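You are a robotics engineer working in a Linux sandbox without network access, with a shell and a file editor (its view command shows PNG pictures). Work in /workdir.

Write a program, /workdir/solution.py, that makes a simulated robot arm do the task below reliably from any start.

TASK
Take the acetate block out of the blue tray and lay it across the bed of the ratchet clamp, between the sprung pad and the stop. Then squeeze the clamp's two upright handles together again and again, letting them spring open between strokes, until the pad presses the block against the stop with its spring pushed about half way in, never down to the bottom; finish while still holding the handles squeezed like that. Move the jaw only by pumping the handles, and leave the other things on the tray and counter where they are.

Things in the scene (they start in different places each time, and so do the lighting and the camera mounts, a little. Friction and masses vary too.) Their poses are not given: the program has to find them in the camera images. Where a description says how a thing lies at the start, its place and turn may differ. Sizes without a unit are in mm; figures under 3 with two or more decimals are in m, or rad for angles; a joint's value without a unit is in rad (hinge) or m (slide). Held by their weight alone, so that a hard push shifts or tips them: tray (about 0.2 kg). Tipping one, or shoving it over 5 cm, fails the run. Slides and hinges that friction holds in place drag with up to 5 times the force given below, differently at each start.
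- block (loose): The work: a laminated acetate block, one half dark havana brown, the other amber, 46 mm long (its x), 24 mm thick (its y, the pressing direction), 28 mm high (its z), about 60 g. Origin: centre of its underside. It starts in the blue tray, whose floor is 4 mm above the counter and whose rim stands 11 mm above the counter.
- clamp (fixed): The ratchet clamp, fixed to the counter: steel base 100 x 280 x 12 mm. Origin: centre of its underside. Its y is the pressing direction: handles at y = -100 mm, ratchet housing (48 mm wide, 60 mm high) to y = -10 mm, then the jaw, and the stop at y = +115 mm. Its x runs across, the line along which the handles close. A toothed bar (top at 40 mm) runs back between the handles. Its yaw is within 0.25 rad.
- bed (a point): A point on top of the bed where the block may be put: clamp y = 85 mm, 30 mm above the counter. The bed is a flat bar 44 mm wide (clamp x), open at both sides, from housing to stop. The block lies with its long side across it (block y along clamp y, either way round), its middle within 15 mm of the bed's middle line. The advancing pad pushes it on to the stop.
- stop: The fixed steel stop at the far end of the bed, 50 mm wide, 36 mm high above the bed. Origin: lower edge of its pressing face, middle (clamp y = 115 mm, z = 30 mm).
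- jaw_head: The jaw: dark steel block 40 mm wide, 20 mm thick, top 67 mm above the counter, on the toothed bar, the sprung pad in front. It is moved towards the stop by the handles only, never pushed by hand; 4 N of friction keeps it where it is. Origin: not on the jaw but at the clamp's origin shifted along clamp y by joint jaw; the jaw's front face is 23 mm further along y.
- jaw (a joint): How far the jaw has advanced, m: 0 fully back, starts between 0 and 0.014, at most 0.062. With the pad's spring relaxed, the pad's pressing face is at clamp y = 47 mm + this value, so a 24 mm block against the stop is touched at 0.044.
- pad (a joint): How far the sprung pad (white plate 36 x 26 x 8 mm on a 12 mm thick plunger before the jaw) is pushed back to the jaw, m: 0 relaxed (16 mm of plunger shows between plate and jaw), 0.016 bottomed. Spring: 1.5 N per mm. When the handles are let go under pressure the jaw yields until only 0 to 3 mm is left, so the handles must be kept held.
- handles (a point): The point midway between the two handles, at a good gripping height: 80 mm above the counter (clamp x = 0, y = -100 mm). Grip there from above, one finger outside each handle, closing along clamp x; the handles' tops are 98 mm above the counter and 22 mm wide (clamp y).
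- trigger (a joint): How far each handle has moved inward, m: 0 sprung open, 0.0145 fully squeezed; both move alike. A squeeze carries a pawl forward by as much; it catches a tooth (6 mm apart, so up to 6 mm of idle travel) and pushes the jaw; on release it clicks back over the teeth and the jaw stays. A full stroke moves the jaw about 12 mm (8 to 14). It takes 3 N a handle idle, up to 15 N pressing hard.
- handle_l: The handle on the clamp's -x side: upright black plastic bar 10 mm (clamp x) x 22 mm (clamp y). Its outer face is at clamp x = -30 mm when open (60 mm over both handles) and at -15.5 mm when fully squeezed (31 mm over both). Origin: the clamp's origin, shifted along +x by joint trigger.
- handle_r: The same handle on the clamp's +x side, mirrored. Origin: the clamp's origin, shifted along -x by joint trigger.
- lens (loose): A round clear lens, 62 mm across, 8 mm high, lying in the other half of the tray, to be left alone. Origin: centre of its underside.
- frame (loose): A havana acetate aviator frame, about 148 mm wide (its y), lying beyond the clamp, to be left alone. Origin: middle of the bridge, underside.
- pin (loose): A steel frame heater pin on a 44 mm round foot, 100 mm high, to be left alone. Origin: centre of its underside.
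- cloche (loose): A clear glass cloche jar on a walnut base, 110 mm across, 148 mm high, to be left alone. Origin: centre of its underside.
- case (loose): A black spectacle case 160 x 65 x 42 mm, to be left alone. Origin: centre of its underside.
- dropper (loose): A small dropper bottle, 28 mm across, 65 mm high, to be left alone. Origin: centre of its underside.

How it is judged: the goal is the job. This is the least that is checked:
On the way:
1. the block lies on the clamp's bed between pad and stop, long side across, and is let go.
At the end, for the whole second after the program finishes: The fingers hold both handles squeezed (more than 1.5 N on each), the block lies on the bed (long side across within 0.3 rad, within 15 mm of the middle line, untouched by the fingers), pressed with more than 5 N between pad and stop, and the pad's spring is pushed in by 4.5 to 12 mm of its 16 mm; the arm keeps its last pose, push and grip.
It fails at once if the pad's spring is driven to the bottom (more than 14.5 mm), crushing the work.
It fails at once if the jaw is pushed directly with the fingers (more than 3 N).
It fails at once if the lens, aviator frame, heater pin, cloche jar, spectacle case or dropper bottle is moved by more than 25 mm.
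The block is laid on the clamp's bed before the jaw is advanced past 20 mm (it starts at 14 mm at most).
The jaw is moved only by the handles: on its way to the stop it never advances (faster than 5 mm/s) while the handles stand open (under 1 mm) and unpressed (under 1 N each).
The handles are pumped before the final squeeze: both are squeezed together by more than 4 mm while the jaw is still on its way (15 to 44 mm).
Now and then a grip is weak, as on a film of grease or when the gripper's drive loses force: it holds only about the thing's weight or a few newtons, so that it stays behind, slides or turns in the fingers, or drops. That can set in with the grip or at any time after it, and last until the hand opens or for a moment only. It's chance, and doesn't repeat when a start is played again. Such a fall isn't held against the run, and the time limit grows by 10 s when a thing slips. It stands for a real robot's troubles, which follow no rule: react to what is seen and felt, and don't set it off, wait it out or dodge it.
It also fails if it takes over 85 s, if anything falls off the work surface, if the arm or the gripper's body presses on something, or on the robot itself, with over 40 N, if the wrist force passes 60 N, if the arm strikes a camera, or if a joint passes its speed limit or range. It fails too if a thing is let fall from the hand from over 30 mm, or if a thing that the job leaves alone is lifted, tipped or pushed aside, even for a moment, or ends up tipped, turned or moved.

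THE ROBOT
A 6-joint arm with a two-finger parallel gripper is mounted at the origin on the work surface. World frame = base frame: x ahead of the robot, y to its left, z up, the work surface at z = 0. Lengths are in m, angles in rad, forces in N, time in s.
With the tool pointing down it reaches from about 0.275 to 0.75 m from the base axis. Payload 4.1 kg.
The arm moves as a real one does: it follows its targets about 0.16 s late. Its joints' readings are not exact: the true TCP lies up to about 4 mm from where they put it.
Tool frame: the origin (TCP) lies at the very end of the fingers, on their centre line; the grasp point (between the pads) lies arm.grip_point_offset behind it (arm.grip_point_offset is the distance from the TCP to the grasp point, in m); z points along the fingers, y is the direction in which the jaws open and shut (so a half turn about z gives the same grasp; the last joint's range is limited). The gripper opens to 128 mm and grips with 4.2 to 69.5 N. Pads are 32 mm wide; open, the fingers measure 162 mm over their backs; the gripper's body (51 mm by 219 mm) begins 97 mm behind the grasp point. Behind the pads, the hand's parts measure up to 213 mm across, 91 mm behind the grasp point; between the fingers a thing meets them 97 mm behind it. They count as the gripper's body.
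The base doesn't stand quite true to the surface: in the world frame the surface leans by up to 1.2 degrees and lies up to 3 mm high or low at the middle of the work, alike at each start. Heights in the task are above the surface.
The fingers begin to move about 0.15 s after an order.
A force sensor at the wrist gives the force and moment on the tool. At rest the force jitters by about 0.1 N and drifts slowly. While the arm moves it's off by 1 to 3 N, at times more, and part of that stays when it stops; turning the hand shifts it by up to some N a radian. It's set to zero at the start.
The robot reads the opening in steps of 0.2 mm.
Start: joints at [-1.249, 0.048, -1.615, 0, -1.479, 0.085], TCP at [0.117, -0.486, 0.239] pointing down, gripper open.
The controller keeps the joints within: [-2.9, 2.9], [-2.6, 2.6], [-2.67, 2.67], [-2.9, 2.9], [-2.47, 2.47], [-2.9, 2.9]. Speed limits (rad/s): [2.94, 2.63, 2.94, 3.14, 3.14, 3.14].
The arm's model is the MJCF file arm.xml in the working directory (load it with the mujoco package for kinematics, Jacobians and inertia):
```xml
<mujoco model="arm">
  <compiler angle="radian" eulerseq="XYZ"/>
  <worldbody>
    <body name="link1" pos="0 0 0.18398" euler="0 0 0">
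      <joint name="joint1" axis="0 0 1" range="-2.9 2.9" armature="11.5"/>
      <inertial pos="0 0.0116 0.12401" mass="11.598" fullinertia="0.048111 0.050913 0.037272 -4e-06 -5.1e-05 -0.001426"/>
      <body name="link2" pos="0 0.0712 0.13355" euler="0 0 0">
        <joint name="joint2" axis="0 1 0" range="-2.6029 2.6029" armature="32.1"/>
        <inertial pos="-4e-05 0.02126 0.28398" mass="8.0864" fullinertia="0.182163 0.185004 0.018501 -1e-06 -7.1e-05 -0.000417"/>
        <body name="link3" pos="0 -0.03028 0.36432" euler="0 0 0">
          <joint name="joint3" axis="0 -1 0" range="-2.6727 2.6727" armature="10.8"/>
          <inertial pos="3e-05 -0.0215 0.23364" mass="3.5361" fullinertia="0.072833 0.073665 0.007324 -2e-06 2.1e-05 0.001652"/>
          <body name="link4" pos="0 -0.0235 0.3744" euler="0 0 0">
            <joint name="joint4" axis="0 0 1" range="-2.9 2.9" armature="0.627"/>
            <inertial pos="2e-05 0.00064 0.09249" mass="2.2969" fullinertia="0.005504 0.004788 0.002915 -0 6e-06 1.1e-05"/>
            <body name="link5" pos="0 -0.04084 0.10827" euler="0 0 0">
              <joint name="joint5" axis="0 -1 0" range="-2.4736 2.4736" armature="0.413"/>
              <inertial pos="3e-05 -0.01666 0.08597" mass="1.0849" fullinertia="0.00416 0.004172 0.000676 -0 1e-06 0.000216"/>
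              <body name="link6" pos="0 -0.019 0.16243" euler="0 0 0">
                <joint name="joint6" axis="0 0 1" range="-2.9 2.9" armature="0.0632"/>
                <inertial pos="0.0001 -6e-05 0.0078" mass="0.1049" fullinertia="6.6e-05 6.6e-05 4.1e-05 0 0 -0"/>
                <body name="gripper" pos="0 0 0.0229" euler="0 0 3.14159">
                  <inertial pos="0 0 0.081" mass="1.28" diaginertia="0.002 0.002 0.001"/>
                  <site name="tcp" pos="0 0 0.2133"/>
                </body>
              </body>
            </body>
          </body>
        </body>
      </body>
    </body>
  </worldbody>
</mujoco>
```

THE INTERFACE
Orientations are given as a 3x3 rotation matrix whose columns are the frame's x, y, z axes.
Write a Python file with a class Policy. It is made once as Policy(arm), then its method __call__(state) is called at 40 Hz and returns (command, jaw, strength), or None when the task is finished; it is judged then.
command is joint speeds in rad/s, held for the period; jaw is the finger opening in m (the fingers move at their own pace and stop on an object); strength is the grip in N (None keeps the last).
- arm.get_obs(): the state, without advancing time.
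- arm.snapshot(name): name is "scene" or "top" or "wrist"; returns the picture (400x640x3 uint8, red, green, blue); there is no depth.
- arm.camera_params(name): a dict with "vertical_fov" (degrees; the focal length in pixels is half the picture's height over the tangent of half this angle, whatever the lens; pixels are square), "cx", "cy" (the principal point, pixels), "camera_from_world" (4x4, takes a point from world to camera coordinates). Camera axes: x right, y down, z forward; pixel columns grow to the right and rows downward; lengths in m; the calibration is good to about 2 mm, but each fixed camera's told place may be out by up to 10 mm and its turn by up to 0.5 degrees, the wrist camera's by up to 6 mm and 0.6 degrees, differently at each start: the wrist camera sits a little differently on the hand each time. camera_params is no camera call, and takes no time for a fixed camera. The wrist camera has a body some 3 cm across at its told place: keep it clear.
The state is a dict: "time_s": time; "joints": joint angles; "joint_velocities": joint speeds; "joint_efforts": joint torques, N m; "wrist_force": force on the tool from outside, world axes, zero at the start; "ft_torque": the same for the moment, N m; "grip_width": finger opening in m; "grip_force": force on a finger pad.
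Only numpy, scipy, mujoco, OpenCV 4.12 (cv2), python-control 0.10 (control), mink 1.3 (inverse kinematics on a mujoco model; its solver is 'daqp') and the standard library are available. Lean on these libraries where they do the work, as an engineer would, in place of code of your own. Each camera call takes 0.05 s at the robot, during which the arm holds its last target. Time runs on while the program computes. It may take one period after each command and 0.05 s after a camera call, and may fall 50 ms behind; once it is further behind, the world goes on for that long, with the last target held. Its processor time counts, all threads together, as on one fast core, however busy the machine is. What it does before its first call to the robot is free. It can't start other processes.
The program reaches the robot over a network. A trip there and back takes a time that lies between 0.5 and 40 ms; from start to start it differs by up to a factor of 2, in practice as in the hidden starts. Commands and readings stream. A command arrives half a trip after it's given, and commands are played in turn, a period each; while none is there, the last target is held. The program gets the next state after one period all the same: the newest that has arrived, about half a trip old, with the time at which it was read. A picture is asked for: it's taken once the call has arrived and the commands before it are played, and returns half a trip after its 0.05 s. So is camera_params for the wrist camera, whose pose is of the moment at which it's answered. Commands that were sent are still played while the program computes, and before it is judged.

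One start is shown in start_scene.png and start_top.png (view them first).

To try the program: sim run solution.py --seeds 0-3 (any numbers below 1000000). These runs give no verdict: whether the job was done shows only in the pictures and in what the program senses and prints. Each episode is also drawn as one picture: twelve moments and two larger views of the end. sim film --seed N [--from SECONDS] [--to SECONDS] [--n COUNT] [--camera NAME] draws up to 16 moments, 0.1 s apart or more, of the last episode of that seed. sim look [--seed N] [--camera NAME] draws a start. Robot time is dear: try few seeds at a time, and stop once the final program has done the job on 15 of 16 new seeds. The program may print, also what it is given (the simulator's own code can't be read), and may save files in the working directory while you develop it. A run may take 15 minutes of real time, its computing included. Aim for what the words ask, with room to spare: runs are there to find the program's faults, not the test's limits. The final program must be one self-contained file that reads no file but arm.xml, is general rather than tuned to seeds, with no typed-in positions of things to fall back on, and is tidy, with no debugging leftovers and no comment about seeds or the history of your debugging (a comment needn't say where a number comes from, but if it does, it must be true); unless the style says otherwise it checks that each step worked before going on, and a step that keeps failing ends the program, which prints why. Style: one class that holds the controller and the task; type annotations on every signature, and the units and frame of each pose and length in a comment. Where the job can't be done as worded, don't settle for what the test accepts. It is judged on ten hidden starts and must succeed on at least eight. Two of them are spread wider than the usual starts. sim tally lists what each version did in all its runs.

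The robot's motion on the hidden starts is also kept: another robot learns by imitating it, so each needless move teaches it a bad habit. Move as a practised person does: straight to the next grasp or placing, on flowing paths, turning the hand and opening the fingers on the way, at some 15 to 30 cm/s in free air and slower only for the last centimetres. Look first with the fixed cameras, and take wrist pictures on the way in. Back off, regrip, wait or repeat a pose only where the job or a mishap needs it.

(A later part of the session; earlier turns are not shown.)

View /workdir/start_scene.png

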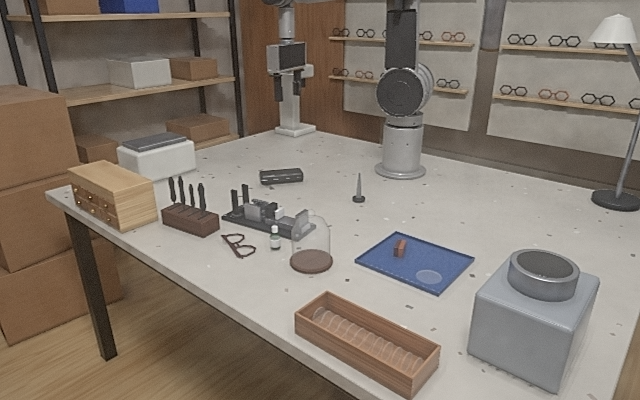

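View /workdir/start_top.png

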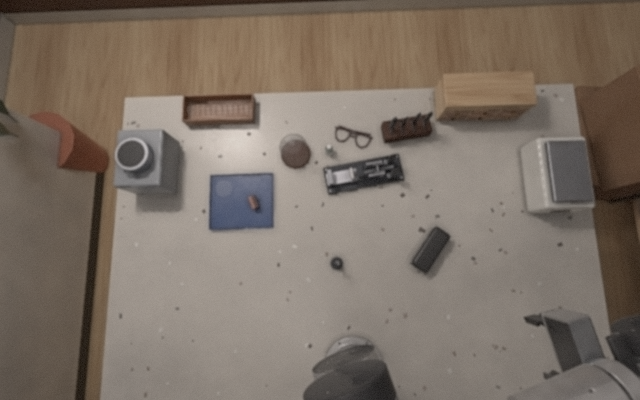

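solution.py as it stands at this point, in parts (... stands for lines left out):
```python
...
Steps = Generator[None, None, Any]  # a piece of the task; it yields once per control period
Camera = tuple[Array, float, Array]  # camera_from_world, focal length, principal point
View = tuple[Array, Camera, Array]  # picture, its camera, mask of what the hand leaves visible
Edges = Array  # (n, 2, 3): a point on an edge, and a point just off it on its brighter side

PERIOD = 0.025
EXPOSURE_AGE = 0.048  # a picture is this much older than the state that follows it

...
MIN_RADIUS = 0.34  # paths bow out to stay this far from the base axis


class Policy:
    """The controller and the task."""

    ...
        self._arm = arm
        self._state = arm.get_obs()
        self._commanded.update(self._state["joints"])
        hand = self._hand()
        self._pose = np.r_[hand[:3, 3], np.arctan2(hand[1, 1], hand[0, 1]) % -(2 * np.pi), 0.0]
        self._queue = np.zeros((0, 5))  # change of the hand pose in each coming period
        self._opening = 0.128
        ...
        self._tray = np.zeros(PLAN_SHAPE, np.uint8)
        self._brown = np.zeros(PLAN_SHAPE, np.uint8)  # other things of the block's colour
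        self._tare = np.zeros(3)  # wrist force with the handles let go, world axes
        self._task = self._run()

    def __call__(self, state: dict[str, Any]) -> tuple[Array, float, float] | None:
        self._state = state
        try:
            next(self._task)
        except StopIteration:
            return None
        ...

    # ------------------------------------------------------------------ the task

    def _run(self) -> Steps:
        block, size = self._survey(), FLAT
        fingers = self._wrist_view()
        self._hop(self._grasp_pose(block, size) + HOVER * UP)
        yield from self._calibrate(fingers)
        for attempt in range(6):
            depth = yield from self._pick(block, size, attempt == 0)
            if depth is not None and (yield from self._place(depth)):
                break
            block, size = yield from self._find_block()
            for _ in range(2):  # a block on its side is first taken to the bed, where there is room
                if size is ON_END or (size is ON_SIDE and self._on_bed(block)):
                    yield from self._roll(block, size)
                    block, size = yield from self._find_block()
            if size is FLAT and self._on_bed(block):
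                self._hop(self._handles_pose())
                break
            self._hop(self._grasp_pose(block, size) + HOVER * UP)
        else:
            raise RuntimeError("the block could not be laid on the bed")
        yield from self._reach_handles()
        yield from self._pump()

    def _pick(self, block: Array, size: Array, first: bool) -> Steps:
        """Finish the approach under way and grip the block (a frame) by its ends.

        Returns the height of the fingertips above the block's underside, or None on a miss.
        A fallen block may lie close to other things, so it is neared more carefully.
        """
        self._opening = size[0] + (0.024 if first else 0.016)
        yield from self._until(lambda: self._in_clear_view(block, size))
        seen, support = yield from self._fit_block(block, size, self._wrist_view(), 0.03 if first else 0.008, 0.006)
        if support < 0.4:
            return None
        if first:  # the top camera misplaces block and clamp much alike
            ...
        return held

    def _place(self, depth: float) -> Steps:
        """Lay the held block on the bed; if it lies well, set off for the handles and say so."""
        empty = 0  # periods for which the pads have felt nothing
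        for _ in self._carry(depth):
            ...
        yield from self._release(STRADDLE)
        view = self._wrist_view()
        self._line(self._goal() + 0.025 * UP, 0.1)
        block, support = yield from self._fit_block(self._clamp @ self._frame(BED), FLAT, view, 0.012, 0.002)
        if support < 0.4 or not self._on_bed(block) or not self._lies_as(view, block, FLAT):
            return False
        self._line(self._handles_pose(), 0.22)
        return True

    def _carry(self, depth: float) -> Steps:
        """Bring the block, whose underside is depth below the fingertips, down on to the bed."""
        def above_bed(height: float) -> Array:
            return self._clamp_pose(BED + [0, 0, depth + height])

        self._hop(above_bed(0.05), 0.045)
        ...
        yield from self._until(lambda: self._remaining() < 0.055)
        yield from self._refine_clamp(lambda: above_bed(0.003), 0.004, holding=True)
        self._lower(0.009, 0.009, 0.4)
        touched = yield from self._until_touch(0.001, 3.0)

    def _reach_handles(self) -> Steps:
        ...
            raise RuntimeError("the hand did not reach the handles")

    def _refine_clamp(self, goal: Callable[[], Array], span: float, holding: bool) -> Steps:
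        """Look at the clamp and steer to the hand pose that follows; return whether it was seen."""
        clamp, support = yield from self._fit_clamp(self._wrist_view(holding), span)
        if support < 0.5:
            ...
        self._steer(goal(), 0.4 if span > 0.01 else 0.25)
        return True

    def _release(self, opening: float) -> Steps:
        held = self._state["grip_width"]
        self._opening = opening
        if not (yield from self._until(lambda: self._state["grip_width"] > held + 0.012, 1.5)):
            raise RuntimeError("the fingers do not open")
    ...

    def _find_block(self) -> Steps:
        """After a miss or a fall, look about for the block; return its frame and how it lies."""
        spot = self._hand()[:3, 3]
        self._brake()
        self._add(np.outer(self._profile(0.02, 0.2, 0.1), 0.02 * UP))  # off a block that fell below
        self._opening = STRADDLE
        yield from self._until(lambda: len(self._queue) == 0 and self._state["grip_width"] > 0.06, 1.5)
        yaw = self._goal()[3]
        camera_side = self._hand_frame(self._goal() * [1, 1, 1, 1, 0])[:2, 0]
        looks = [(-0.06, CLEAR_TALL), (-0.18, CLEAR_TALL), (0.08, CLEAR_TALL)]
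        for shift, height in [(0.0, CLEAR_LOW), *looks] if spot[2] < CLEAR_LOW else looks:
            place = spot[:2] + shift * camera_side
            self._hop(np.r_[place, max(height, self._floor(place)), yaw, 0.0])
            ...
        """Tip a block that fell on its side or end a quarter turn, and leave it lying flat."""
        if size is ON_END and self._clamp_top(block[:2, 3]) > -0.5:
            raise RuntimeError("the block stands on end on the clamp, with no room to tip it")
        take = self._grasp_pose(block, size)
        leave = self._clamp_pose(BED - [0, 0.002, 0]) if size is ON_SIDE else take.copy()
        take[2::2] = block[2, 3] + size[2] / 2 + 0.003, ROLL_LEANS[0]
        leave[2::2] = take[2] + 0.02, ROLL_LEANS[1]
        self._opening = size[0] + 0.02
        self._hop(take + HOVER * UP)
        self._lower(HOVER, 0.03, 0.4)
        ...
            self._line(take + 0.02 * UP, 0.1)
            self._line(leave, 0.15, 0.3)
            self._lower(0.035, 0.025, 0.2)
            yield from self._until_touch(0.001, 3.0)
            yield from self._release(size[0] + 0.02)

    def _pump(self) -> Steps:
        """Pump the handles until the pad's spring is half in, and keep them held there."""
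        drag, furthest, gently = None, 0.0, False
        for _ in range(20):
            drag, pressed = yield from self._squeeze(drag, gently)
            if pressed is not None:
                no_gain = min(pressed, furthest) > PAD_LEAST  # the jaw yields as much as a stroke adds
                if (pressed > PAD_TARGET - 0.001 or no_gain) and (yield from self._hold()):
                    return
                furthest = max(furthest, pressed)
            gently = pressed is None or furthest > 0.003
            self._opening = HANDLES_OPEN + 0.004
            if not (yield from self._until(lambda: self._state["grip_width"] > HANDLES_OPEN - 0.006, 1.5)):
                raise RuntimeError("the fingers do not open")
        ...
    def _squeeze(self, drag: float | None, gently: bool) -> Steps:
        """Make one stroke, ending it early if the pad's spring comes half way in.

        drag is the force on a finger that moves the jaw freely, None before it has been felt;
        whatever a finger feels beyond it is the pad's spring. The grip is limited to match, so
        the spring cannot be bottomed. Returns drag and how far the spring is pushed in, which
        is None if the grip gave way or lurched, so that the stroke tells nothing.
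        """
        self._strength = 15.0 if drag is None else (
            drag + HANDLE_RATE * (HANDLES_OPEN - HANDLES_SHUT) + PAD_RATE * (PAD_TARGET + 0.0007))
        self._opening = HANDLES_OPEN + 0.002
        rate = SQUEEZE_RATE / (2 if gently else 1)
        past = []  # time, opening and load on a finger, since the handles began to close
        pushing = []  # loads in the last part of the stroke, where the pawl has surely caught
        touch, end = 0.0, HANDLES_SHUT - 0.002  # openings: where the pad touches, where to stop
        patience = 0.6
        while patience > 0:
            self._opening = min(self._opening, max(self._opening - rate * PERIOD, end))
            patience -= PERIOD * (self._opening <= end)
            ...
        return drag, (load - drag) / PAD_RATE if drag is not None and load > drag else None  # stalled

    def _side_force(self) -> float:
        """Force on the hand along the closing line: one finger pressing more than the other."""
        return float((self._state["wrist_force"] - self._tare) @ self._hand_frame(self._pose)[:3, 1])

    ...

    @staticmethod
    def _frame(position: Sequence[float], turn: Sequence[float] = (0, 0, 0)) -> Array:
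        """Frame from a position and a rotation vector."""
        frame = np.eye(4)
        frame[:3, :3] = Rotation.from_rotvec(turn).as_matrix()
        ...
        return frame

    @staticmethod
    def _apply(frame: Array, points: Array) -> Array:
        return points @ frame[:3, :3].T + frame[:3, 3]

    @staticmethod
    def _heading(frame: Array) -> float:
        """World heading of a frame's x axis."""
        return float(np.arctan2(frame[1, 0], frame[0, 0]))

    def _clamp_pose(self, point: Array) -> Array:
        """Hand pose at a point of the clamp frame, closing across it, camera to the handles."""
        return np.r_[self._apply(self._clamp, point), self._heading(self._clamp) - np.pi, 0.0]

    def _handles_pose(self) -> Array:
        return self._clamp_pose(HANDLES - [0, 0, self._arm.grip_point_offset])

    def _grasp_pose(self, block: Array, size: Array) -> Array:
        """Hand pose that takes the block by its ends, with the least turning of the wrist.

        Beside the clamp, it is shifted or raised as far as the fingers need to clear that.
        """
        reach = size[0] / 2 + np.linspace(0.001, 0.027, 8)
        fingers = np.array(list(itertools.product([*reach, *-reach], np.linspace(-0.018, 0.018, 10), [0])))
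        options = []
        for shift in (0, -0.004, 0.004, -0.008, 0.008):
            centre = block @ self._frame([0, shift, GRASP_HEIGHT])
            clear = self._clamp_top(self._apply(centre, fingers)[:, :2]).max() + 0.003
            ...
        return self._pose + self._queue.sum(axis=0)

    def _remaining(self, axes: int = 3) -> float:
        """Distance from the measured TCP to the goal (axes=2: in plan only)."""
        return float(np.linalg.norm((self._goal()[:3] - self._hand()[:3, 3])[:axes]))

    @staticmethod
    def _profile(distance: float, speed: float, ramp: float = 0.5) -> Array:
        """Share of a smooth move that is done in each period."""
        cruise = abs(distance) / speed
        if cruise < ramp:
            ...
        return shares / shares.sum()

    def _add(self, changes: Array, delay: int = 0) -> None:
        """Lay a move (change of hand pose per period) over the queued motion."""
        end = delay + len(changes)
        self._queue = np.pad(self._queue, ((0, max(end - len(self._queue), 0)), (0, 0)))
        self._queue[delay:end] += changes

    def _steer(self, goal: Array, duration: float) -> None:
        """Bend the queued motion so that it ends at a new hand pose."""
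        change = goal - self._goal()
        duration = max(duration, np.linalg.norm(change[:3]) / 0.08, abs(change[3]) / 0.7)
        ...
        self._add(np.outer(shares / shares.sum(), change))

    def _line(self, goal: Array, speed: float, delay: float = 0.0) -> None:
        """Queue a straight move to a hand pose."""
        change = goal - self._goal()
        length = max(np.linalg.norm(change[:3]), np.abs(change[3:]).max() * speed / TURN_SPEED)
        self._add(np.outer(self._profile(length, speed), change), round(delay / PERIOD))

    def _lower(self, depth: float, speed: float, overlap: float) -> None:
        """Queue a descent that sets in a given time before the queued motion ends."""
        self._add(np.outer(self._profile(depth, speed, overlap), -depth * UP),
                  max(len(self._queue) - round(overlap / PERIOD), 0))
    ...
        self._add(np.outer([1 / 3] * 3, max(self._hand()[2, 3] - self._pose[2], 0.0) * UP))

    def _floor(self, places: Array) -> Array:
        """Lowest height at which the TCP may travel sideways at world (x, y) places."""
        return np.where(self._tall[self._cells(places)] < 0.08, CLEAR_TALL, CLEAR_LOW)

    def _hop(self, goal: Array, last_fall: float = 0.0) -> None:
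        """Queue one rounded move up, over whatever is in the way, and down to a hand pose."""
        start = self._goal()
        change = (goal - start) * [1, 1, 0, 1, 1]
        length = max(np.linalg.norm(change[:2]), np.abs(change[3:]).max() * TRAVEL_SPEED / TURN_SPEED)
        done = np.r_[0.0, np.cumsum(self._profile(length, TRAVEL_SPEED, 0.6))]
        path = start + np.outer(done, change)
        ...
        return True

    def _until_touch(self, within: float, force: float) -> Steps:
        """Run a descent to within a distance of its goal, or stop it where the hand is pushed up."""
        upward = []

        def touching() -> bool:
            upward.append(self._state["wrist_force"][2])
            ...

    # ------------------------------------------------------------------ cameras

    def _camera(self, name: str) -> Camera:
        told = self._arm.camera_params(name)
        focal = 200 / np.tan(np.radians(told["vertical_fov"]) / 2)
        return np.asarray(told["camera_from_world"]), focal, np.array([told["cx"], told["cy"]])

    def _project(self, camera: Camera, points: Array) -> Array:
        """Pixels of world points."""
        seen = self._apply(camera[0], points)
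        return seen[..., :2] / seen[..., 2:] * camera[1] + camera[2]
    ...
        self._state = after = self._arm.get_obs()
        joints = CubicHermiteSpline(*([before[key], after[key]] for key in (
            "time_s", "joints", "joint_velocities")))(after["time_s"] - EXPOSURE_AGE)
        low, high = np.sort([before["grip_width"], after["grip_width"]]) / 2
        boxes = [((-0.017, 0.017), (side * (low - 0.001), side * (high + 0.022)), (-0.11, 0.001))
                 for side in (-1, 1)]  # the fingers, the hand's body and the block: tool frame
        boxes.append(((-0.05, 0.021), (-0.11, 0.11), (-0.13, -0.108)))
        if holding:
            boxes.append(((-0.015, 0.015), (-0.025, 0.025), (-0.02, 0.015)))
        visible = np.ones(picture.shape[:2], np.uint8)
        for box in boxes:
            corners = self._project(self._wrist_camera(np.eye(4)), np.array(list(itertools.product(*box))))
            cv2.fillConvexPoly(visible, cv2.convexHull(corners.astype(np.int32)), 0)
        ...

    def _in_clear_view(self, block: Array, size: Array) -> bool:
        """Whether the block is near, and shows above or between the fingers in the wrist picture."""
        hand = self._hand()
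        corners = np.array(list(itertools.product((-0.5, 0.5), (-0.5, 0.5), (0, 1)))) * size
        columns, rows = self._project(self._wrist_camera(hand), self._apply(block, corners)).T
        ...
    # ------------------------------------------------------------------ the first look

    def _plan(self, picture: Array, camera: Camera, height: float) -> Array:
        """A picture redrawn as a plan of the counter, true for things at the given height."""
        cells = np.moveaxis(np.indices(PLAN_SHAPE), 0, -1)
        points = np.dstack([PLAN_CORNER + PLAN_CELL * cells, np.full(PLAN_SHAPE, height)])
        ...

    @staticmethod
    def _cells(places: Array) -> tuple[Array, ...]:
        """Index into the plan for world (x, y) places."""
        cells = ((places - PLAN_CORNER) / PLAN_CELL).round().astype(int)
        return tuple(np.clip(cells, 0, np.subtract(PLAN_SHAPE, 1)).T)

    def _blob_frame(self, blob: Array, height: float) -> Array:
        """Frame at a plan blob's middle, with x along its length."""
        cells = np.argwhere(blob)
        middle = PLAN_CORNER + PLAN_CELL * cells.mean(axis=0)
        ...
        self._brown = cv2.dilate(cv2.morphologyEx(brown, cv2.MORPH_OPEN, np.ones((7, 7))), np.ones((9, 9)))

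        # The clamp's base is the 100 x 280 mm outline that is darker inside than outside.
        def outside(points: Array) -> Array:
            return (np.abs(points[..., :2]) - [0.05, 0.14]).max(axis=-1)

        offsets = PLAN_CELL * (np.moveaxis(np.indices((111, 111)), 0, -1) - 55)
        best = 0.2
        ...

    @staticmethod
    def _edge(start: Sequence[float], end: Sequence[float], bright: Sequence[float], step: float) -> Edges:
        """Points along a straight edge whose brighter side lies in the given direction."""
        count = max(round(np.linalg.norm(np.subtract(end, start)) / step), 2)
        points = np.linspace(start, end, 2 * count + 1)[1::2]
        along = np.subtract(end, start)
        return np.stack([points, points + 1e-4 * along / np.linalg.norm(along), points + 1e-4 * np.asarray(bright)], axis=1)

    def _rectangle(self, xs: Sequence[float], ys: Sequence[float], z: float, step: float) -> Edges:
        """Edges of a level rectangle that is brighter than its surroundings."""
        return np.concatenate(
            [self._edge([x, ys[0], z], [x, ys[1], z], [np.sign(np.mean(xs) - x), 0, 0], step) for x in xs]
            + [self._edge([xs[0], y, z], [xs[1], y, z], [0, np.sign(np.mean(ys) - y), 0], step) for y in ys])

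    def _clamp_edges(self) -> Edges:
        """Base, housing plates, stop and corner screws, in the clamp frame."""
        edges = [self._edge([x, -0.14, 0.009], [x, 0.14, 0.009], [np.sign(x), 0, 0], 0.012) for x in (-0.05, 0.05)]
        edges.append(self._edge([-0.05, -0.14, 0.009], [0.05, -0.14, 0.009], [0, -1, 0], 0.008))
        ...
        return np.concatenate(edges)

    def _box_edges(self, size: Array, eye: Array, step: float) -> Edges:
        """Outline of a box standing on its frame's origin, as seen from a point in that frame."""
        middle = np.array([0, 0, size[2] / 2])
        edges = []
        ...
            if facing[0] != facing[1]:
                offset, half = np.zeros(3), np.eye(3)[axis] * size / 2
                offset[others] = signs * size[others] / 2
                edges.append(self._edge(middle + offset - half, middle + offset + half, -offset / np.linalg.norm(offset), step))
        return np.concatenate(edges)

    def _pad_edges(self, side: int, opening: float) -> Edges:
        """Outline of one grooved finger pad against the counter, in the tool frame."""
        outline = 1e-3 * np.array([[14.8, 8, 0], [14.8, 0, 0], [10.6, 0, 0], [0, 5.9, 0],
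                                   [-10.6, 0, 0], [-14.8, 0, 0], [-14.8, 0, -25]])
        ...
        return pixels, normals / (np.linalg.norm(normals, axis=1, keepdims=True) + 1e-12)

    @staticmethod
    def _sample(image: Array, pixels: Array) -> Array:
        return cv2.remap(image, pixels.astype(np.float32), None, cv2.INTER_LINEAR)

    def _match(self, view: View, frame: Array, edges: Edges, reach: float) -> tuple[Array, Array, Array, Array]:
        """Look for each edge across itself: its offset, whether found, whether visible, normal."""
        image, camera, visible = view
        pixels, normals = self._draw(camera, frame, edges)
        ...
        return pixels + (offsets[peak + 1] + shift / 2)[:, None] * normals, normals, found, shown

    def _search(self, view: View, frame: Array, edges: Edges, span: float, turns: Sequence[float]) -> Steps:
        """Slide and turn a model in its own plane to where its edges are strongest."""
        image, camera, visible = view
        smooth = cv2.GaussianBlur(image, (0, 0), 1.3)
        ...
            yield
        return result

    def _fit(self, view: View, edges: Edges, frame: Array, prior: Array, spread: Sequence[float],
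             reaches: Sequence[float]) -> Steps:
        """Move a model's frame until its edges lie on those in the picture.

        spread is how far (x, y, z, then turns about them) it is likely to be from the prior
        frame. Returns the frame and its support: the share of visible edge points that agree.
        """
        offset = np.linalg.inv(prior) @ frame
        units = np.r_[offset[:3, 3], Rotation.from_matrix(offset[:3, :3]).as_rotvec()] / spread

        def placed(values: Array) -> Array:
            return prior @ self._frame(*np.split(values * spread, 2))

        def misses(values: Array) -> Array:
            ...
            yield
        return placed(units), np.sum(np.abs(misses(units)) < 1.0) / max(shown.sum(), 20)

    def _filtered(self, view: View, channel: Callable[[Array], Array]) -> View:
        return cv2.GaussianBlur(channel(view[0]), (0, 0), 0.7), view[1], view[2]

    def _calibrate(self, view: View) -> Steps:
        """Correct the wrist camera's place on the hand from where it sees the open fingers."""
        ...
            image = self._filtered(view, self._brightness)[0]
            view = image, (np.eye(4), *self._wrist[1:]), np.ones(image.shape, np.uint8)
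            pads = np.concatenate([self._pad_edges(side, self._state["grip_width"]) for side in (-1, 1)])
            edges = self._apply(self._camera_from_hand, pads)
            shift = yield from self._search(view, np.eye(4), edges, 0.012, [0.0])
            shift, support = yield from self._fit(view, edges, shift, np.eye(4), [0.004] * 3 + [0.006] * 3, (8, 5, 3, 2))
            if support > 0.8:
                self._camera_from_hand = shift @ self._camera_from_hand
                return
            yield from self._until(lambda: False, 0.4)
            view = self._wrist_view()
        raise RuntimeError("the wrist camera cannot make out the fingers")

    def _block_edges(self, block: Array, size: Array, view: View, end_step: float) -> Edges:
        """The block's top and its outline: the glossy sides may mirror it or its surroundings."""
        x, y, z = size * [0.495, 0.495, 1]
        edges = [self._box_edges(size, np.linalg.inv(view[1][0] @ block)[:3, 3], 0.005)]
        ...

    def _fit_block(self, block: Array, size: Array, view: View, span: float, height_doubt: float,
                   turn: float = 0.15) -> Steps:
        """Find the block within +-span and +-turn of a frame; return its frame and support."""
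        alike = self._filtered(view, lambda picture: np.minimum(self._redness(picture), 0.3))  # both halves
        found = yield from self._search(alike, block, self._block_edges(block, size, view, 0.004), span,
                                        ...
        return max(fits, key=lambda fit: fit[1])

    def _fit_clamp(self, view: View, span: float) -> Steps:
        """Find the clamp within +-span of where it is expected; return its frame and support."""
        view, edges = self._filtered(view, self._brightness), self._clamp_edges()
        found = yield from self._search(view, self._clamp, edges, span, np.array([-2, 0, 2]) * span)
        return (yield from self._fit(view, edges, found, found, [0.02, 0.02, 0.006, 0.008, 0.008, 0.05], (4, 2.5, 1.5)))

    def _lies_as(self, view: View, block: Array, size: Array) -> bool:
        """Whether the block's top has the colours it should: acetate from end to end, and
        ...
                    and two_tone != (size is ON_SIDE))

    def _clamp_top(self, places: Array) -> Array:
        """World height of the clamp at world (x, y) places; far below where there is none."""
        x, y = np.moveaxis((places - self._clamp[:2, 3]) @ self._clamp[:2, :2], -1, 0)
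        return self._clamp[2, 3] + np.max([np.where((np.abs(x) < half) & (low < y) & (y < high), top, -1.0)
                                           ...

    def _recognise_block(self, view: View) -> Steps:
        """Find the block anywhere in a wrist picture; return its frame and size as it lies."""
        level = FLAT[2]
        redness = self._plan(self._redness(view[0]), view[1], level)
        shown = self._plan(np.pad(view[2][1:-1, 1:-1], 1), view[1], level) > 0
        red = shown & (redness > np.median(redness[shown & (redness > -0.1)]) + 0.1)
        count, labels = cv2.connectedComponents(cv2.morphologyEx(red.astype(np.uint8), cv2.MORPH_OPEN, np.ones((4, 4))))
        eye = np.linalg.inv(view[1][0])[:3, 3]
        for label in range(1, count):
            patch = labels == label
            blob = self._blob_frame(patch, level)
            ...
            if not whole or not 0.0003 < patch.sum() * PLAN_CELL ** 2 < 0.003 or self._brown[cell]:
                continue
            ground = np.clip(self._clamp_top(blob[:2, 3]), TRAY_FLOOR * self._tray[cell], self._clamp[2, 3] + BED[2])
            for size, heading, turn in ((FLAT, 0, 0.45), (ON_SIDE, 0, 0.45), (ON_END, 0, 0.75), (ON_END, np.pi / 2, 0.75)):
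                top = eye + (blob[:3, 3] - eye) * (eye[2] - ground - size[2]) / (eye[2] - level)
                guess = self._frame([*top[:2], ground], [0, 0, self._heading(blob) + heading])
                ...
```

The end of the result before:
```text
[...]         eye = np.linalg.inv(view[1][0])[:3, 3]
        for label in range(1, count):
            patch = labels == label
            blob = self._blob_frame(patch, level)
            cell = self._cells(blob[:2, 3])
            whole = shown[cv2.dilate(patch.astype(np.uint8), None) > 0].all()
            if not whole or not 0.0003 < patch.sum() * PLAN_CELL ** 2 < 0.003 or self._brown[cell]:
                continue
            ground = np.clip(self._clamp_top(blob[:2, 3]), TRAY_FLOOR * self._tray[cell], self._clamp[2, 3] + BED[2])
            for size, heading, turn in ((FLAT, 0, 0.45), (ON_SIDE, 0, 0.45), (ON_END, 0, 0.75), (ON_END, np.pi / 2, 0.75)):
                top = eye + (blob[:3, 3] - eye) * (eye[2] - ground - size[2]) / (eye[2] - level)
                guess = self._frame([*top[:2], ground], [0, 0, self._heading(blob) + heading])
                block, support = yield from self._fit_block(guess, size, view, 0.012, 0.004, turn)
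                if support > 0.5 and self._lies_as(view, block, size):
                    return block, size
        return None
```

```bash
cd /workdir && cp solution.py dev/pre_tidy.py && cat > dev/tidy.py <<'EOF'
exec(open('dev/ed.py').read())
rep('Edges = Array  # (n, 2, 3): a point on an edge, and a point just off it on its brighter side',
    'Edges = Array  # (n, 3, 3), m: points on edges, each with one just along and one on the brighter side')
between('PERIOD = 0.025', 'class Policy:', '''PERIOD = 0.025  # s
EXPOSURE_AGE = 0.048  # s by which a picture is older than the state that follows it

# The block's size for each way it may lie: m along the line it is gripped on, across that, and
# upwards. These are the x, y and z of its frame, whose origin is the centre of its underside.
FLAT = np.array([0.046, 0.024, 0.028])
ON_SIDE = np.array([0.046, 0.028, 0.024])
ON_END = np.array([0.024, 0.028, 0.046])
TWO_TONE = 0.11  # least difference in redness between the amber and the havana half
BLOCK_GRIP = 15.0  # N
HOVER = 0.035  # m above the grasp, where an approach slows down
GRASP_HEIGHT = 0.012  # m, fingertips above the block's underside: clear of tray rim and lens
ROLL_LEANS = (-0.68, 0.55)  # rad, the hand's pitch as it takes a block to tip it, and as it lets go
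TRAY_FLOOR = 0.004  # m above the counter

# The clamp: m in its own frame, whose origin is the centre of its underside.
BED = np.array([0.0, 0.087, 0.030])  # where the block is laid
HANDLES = np.array([0.0, -0.100, 0.080])  # where the handles are gripped
CLAMP_PARTS = (  # half width (x), from y, to y, top (z)
    (0.050, -0.140, 0.140, 0.012),  # base
    (0.046, 0.124, 0.136, 0.016),  # screws
    (0.022, -0.010, 0.115, 0.030),  # bed
    (0.025, 0.115, 0.129, 0.066),  # stop
    (0.024, -0.066, 0.061, 0.067),  # housing, jaw and pad
)
STRADDLE = 0.078  # m of opening at which the fingers pass either side of jaw, housing and handles
HANDLES_OPEN = 0.060  # m over both handles, sprung open
HANDLES_SHUT = 0.031  # m over both handles, fully squeezed
HANDLE_RATE = 40.0  # N on a finger per m of opening closed, from the handles' return spring
PAD_RATE = 750.0  # N on a finger per m that the pad's spring is pushed in
PAD_TARGET = 0.008  # m that the pad's spring is to be pushed in
PAD_LEAST = 0.006  # m that will do if further strokes gain nothing
PAD_GAIN = 0.45  # the pad's spring is pushed in by this share of the opening closed
SQUEEZE_RATE = 0.048  # m/s of opening

# World heights (m) of the TCP at which it may travel sideways, over low and over tall things.
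CLEAR_LOW = 0.120
CLEAR_TALL = 0.180

# Plan of the counter: a grid of square cells in the world frame.
PLAN_CORNER = np.array([0.15, -0.55])  # m, (x, y) of the first cell
PLAN_CELL = 0.003  # m
PLAN_SHAPE = (240, 390)  # cells along x and y

UP = np.array([0.0, 0.0, 1.0, 0.0, 0.0])  # 1 m along world z, as a change of hand pose
TRAVEL_SPEED = 0.27  # m/s
VERTICAL_SPEED = 0.19  # m/s
TURN_SPEED = 1.3  # rad/s
MIN_RADIUS = 0.34  # m; paths bow out to stay this far from the base axis


''')
between("        hand = self._hand()\n        self._pose = np.r_", "        self._task = self._run()", '''        hand = self._hand()  # frame of the tool
        yaw = np.arctan2(hand[1, 1], hand[0, 1]) % -(2 * np.pi)
        self._pose = np.r_[hand[:3, 3], yaw, 0.0]  # commanded hand pose: m and rad, world frame
        self._queue = np.zeros((0, 5))  # change of that pose in each coming period
        self._opening = 0.128  # m, commanded
        self._strength = 15.0  # N, commanded
        self._wrist = self._camera("wrist")
        self._camera_from_hand = self._wrist[0] @ hand  # tool to wrist camera coordinates, m
        self._clamp = np.eye(4)  # clamp to world coordinates, m; set by the survey
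        self._tall = np.zeros(PLAN_SHAPE)  # plan: m to the nearest thing that may be tall
        self._tray = np.zeros(PLAN_SHAPE, np.uint8)  # plan: the tray
        self._brown = np.zeros(PLAN_SHAPE, np.uint8)  # plan: other things of the block's colour
        self._tare = np.zeros(3)  # N, world axes: wrist force with the handles let go
''')
rep('''tuple[Array, float, float] | None:
        self._state = state
''','''tuple[Array, float, float] | None:
        """Advance the task by one period; return joint speeds (rad/s), opening (m) and grip (N)."""
        self._state = state
''')
between("    def _run(self)", "        yield from self._reach_handles()", '''    def _run(self) -> Steps:
        """The whole job: lay the block on the bed, fetching it again if it is lost, then pump."""
        block, size = self._survey(), FLAT  # the block's frame, and its size as it lies
        fingers = self._wrist_view()
        self._hop(self._grasp_pose(block, size) + HOVER * UP)
        yield from self._calibrate(fingers)
        for attempt in range(6):
            depth = yield from self._pick(block, size, attempt == 0)
            if depth is not None and (yield from self._place(depth)):
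                break
            print("The block is not on the bed as it should be; looking for it.")
            block, size = yield from self._find_block()
            # A block on end is tipped where it stands; one on its side only once it is on the bed.
            for _ in range(2):
                if size is ON_END or (size is ON_SIDE and self._on_bed(block)):
                    yield from self._roll(block, size)
                    block, size = yield from self._find_block()
            if size is FLAT and self._on_bed(block):
                self._hop(self._handles_pose())
                break
            self._hop(self._grasp_pose(block, size) + HOVER * UP)
        else:
            raise RuntimeError("the block could not be laid on the bed")
''')
rep("Returns the height of the fingertips above the block's underside, or None on a miss.",
    "Returns the height (m) of the fingertips above the block's underside, or None on a miss.")
rep('''        seen, support = yield from self._fit_block(block, size, self._wrist_view(), 0.03 if first else 0.008, 0.006)
''','''        span = 0.03 if first else 0.008  # m by which the block may be off, block frame
        seen, support = yield from self._fit_block(block, size, self._wrist_view(), span, 0.006)
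''')
rep('''        block, support = yield from self._fit_block(self._clamp @ self._frame(BED), FLAT, view, 0.012, 0.002)
''','''        expected = self._clamp @ self._frame(BED)  # frame of the block
        block, support = yield from self._fit_block(expected, FLAT, view, 0.012, 0.002)
''')
rep('''"""Lay the held block on the bed; if it lies well, set off for the handles and say so."""''',
    '''"""Lay the held block (depth as from _pick) on the bed and return whether it lies well.

        If it does, the hand is already on its way to the handles.
        """''')
rep('''whose underside is depth below the fingertips, down on to the bed."""
        def above_bed(height: float) -> Array:
''','''whose underside is depth (m) below the fingertips, down on to the bed."""
        def above_bed(height: float) -> Array:
            """Hand pose that holds the block's underside a height (m, clamp z) above the bed."""
''')
rep("        touched = yield from self._until_touch(0.001, 3.0)","        yield from self._until_touch(0.001, 3.0)")
rep('''"""Look at the clamp and steer to the hand pose that follows; return whether it was seen."""''',
    '''"""Find the clamp within +-span (m), steer to the hand pose that follows; return if seen."""''')
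rep('''    def _release(self, opening: float) -> Steps:
''','''    def _release(self, opening: float) -> Steps:
        """Open the fingers towards an opening (m), until they are clear of what they held."""
''')
rep('''        spot = self._hand()[:3, 3]
''','''        spot = self._hand()[:3, 3]  # m, world frame: where the block was lost
''')
rep('''        looks = [(-0.06, CLEAR_TALL), (-0.18, CLEAR_TALL), (0.08, CLEAR_TALL)]
''','''        # Places to look from: m from the spot towards the camera's side, and world height.
        looks = [(-0.06, CLEAR_TALL), (-0.18, CLEAR_TALL), (0.08, CLEAR_TALL)]
''')
rep('''        take = self._grasp_pose(block, size)
''','''        take = self._grasp_pose(block, size)  # hand poses before and after the tipping
''')
rep('''        take[2::2] = block[2, 3] + size[2] / 2 + 0.003, ROLL_LEANS[0]
        leave[2::2] = take[2] + 0.02, ROLL_LEANS[1]
''','''        take[2] = block[2, 3] + size[2] / 2 + 0.003
        leave[2] = take[2] + 0.02
        take[4], leave[4] = ROLL_LEANS
''')
rep('''        drag, furthest, gently = None, 0.0, False
        for _ in range(20):
''','''        drag, gently = None, False
        furthest = 0.0  # m that any stroke so far has pushed the pad's spring in
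        for stroke in range(1, 21):
''')
rep('''(yield from self._hold()):
                    return
''','''(yield from self._hold()):
                    print(f"Done after {stroke} strokes: holding {self._state['grip_force']:.1f} N, "
                          f"pad's spring about {1000 * pressed:.1f} mm in.")
                    return
''')
rep("drag is the force on a finger that moves the jaw freely,", "drag is the force (N) on a finger that moves the jaw freely,")
rep('''Returns drag and how far the spring is pushed in, which
        is None if''','''Returns drag and how far (m) the spring is pushed in,
        which is None if''')
rep("# time, opening and load on a finger, since","# time (s), opening (m) and load on a finger (N), since")
rep("# openings: where the pad touches, where to stop\n        patience = 0.6\n","# openings (m): where the pad touches, where to stop\n        patience = 0.6  # s for the fingers to catch up with the last order\n")
rep('"""Force on the hand along the closing line:','"""Force (N) on the hand along the closing line:')
rep('"""Frame from a position and a rotation vector."""','"""Frame from a position (m) and a rotation vector (rad), both in the parent frame."""')
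rep('''    def _apply(frame: Array, points: Array) -> Array:
''','''    def _apply(frame: Array, points: Array) -> Array:
        """Points (m) given in a frame, in its parent's coordinates."""
''')
rep('"""World heading of a frame\'s x axis."""','"""World heading (rad) of a frame\'s x axis."""')
rep('"""Hand pose at a point of the clamp frame,','"""Hand pose at a point (m) of the clamp frame,')
rep('''    def _handles_pose(self) -> Array:
''','''    def _handles_pose(self) -> Array:
        """Hand pose with a pad outside each handle."""
''')
rep('''        reach = size[0] / 2 + np.linspace(0.001, 0.027, 8)
''','''        reach = size[0] / 2 + np.linspace(0.001, 0.027, 8)  # the fingers' footprint: m, block frame
''')
rep('''        options = []
''','''        options = []  # TCP positions: m, world frame
''')
rep('"""Distance from the measured TCP','"""Distance (m) from the measured TCP')
rep('"""Share of a smooth move that is done in each period."""','"""Share done in each period of a smooth move: distance in m, speed in m/s, ramp in s."""')
rep('"""Lay a move (change of hand pose per period) over the queued motion."""','"""Lay a move (change of hand pose per period) over the queued motion, delay periods on."""')
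rep('"""Bend the queued motion so that it ends at a new hand pose."""','"""Bend the queued motion, over at least a duration (s), so that it ends at a new hand pose."""')
rep('"""Queue a straight move to a hand pose."""','"""Queue a straight move to a hand pose, at a speed (m/s) and after a delay (s)."""')
rep('"""Queue a descent that sets in a given time before the queued motion ends."""','"""Queue a descent (m, m/s, world z) that sets in overlap (s) before the queued motion ends."""')
rep('"""Lowest height at which the TCP may travel sideways at world (x, y) places."""','"""Lowest world height (m) at which the TCP may travel sideways at world (x, y) places."""')
rep('''"""Queue one rounded move up, over whatever is in the way, and down to a hand pose."""''',
    '''"""Queue one rounded move up, over whatever is in the way, and down to a hand pose.

        The arc's top is at least last_fall (m, world z) above that pose.
        """''')
rep('''"""Run a descent to within a distance of its goal, or stop it where the hand is pushed up."""
        upward = []
''','''"""Run a descent to within a distance (m) of its goal; stop early, and return True,
        if the hand is pushed up by a force (N)."""
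        upward = []  # N, world z
''')
rep('''    def _camera(self, name: str) -> Camera:
''','''    def _camera(self, name: str) -> Camera:
        """A camera as the robot tells it."""
''')
rep('"""Pixels of world points."""','"""Pixels of world points (m)."""')
between("        low, high = np.sort(", "        visible = np.ones(picture", '''        low, high = np.sort([before["grip_width"], after["grip_width"]]) / 2
        # Boxes round the fingers, the hand's body and the block: x, y, z ranges, m, tool frame.
        boxes = [((-0.017, 0.017), (side * (low - 0.001), side * (high + 0.022)), (-0.11, 0.001))
                 for side in (-1, 1)]
        boxes.append(((-0.05, 0.021), (-0.11, 0.11), (-0.13, -0.108)))
        if holding:
            boxes.append(((-0.015, 0.015), (-0.025, 0.025), (-0.02, 0.015)))
''')
rep("true for things at the given height.","true for things at a world height (m).")
rep('"""Index into the plan for world (x, y) places."""','"""Index into the plan for world (x, y) places (m)."""')
rep('''"""Frame at a plan blob's middle, with x along its length."""''','''"""Frame at a plan blob's middle and a world height (m), with x along its length."""''')
rep('''        def outside(points: Array) -> Array:
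''','''        def outside(points: Array) -> Array:
            """How far (m) points of the clamp frame lie outside the base."""
''')
rep('''"""Points along a straight edge whose brighter side lies in the given direction."""''','''"""Points a step apart on a straight edge, given towards its brighter side: m, model frame."""''')
rep('''        return np.stack([points, points + 1e-4 * along / np.linalg.norm(along), points + 1e-4 * np.asarray(bright)], axis=1)
''','''        nudges = 1e-4 * np.array([np.zeros(3), along / np.linalg.norm(along), bright])
        return points[:, None] + nudges
''')
rep('"""Edges of a level rectangle that is brighter than its surroundings."""','"""Edges of a level rectangle that is brighter than its surroundings: m, model frame."""')
rep('"""Base, housing plates, stop and corner screws, in the clamp frame."""','"""Base, housing plates, stop and corner screws: m, clamp frame."""')
rep("as seen from a point in that frame.\"\"\"","as seen from a point: m, that frame.\"\"\"")
rep('''                edges.append(self._edge(middle + offset - half, middle + offset + half, -offset / np.linalg.norm(offset), step))
''','''                inward = -offset / np.linalg.norm(offset)
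                edges.append(self._edge(middle + offset - half, middle + offset + half, inward, step))
''')
rep("against the counter, in the tool frame.","against the counter: m, tool frame.")
rep('''    def _sample(image: Array, pixels: Array) -> Array:
''','''    def _sample(image: Array, pixels: Array) -> Array:
        """An image's values at a 2-D array of pixel positions."""
''')
rep('''"""Look for each edge across itself: its offset, whether found, whether visible, normal."""''',
    '''"""Look for each edge point within +-reach pixels across its edge.

        Returns the pixels found, the normals, whether each was found, and whether it is visible.
        """''')
rep('"""Slide and turn a model in its own plane to where its edges are strongest."""',
    '"""Slide (+-span, m) and turn (rad) a model\'s frame in its own plane to the strongest edges."""')
between("    def _fit(self", "        def placed(", '''    def _fit(self, view: View, edges: Edges, frame: Array, prior: Array, spread: Sequence[float],
             reaches: Sequence[float]) -> Steps:
        """Move a model's frame until its edges lie on those in the picture.

        spread is how far it is likely to be from the prior frame: m along, then rad about, that
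        frame's axes. reaches are the pixels searched in each round. Returns the frame and its
        support: the share of visible edge points that agree.
        """
        offset = np.linalg.inv(prior) @ frame
        units = np.r_[offset[:3, 3], Rotation.from_matrix(offset[:3, :3]).as_rotvec()] / spread

''')
rep('''    def _filtered(self, view: View, channel: Callable[[Array], Array]) -> View:
''','''    def _filtered(self, view: View, channel: Callable[[Array], Array]) -> View:
        """The view with its picture reduced to one lightly smoothed channel."""
''')
rep('''            edges = self._apply(self._camera_from_hand, pads)
''','''            edges = self._apply(self._camera_from_hand, pads)  # m, camera frame
''')
rep('''            shift, support = yield from self._fit(view, edges, shift, np.eye(4), [0.004] * 3 + [0.006] * 3, (8, 5, 3, 2))
''','''            spread = [0.004] * 3 + [0.006] * 3
            shift, support = yield from self._fit(view, edges, shift, np.eye(4), spread, (8, 5, 3, 2))
''')
rep('''            yield from self._until(lambda: False, 0.4)
''','''            for _ in range(16):  # the hand travels on, so the fingers get another background
                yield
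''')
rep('''"""The block's top and its outline: the glossy sides may mirror it or its surroundings."""''',
    '''"""The block's top and its outline (m, block frame); its glossy sides are not to be trusted."""''')
rep('''"""Find the block within +-span and +-turn of a frame; return its frame and support."""''',
    '''"""Find the block near a frame; return its frame and support.

        It may be off by span (m) along that frame's x and y, by about height_doubt (m) along
        its z, and by turn (rad) about its z.
        """''')
rep("Find the clamp within +-span of where","Find the clamp within +-span (m) of where")
rep('''        return (yield from self._fit(view, edges, found, found, [0.02, 0.02, 0.006, 0.008, 0.008, 0.05], (4, 2.5, 1.5)))
''','''        spread = [0.02, 0.02, 0.006, 0.008, 0.008, 0.05]
        return (yield from self._fit(view, edges, found, found, spread, (4, 2.5, 1.5)))
''')
rep('"""World height of the clamp at','"""World height (m) of the clamp at')
rep('''        level = FLAT[2]
''','''        level = FLAT[2]  # m, world height of the plan
''')
rep('''        eye = np.linalg.inv(view[1][0])[:3, 3]
        for label''','''        eye = np.linalg.inv(view[1][0])[:3, 3]  # the camera: m, world frame
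        guesses = ((FLAT, 0, 0.45), (ON_SIDE, 0, 0.45),  # size, heading from the blob's, its doubt (rad)
                   (ON_END, 0, 0.75), (ON_END, np.pi / 2, 0.75))
        for label''')
rep("in ((FLAT, 0, 0.45), (ON_SIDE, 0, 0.45), (ON_END, 0, 0.75), (ON_END, np.pi / 2, 0.75)):","in guesses:")
save()
EOF
cat dev/ed.py; python dev/tidy.py && python -c "import ast;ast.parse(open('solution.py').read())" && awk 'length>115{print FILENAME":"NR": "length}' solution.py; diff dev/pre_tidy.py solution.py | grep -c '^>'; grep -n "class Policy\|def placed\|self._task = \|_reach_handles()\|visible = np.ones" solution.py; python -m pyflakes solution.py
```

```text
s=open('solution.py').read()
def rep(a,b):
    global s
    assert s.count(a)==1,(s.count(a),a)
    s=s.replace(a,b)
def between(a,b,new):
    global s
    i=s.index(a); j=s.index(b,i) if b else len(s); s=s[:i]+new+s[j:]
def save(): open('solution.py','w').write(s)
solution.py:719: 119
solution.py:901: 120
solution.py:912: 117
148
77:class Policy:
106:        self._task = self._run()
152:        yield from self._reach_handles()
583:        visible = np.ones(picture.shape[:2], np.uint8)
805:        def placed(values: Array) -> Array:
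```

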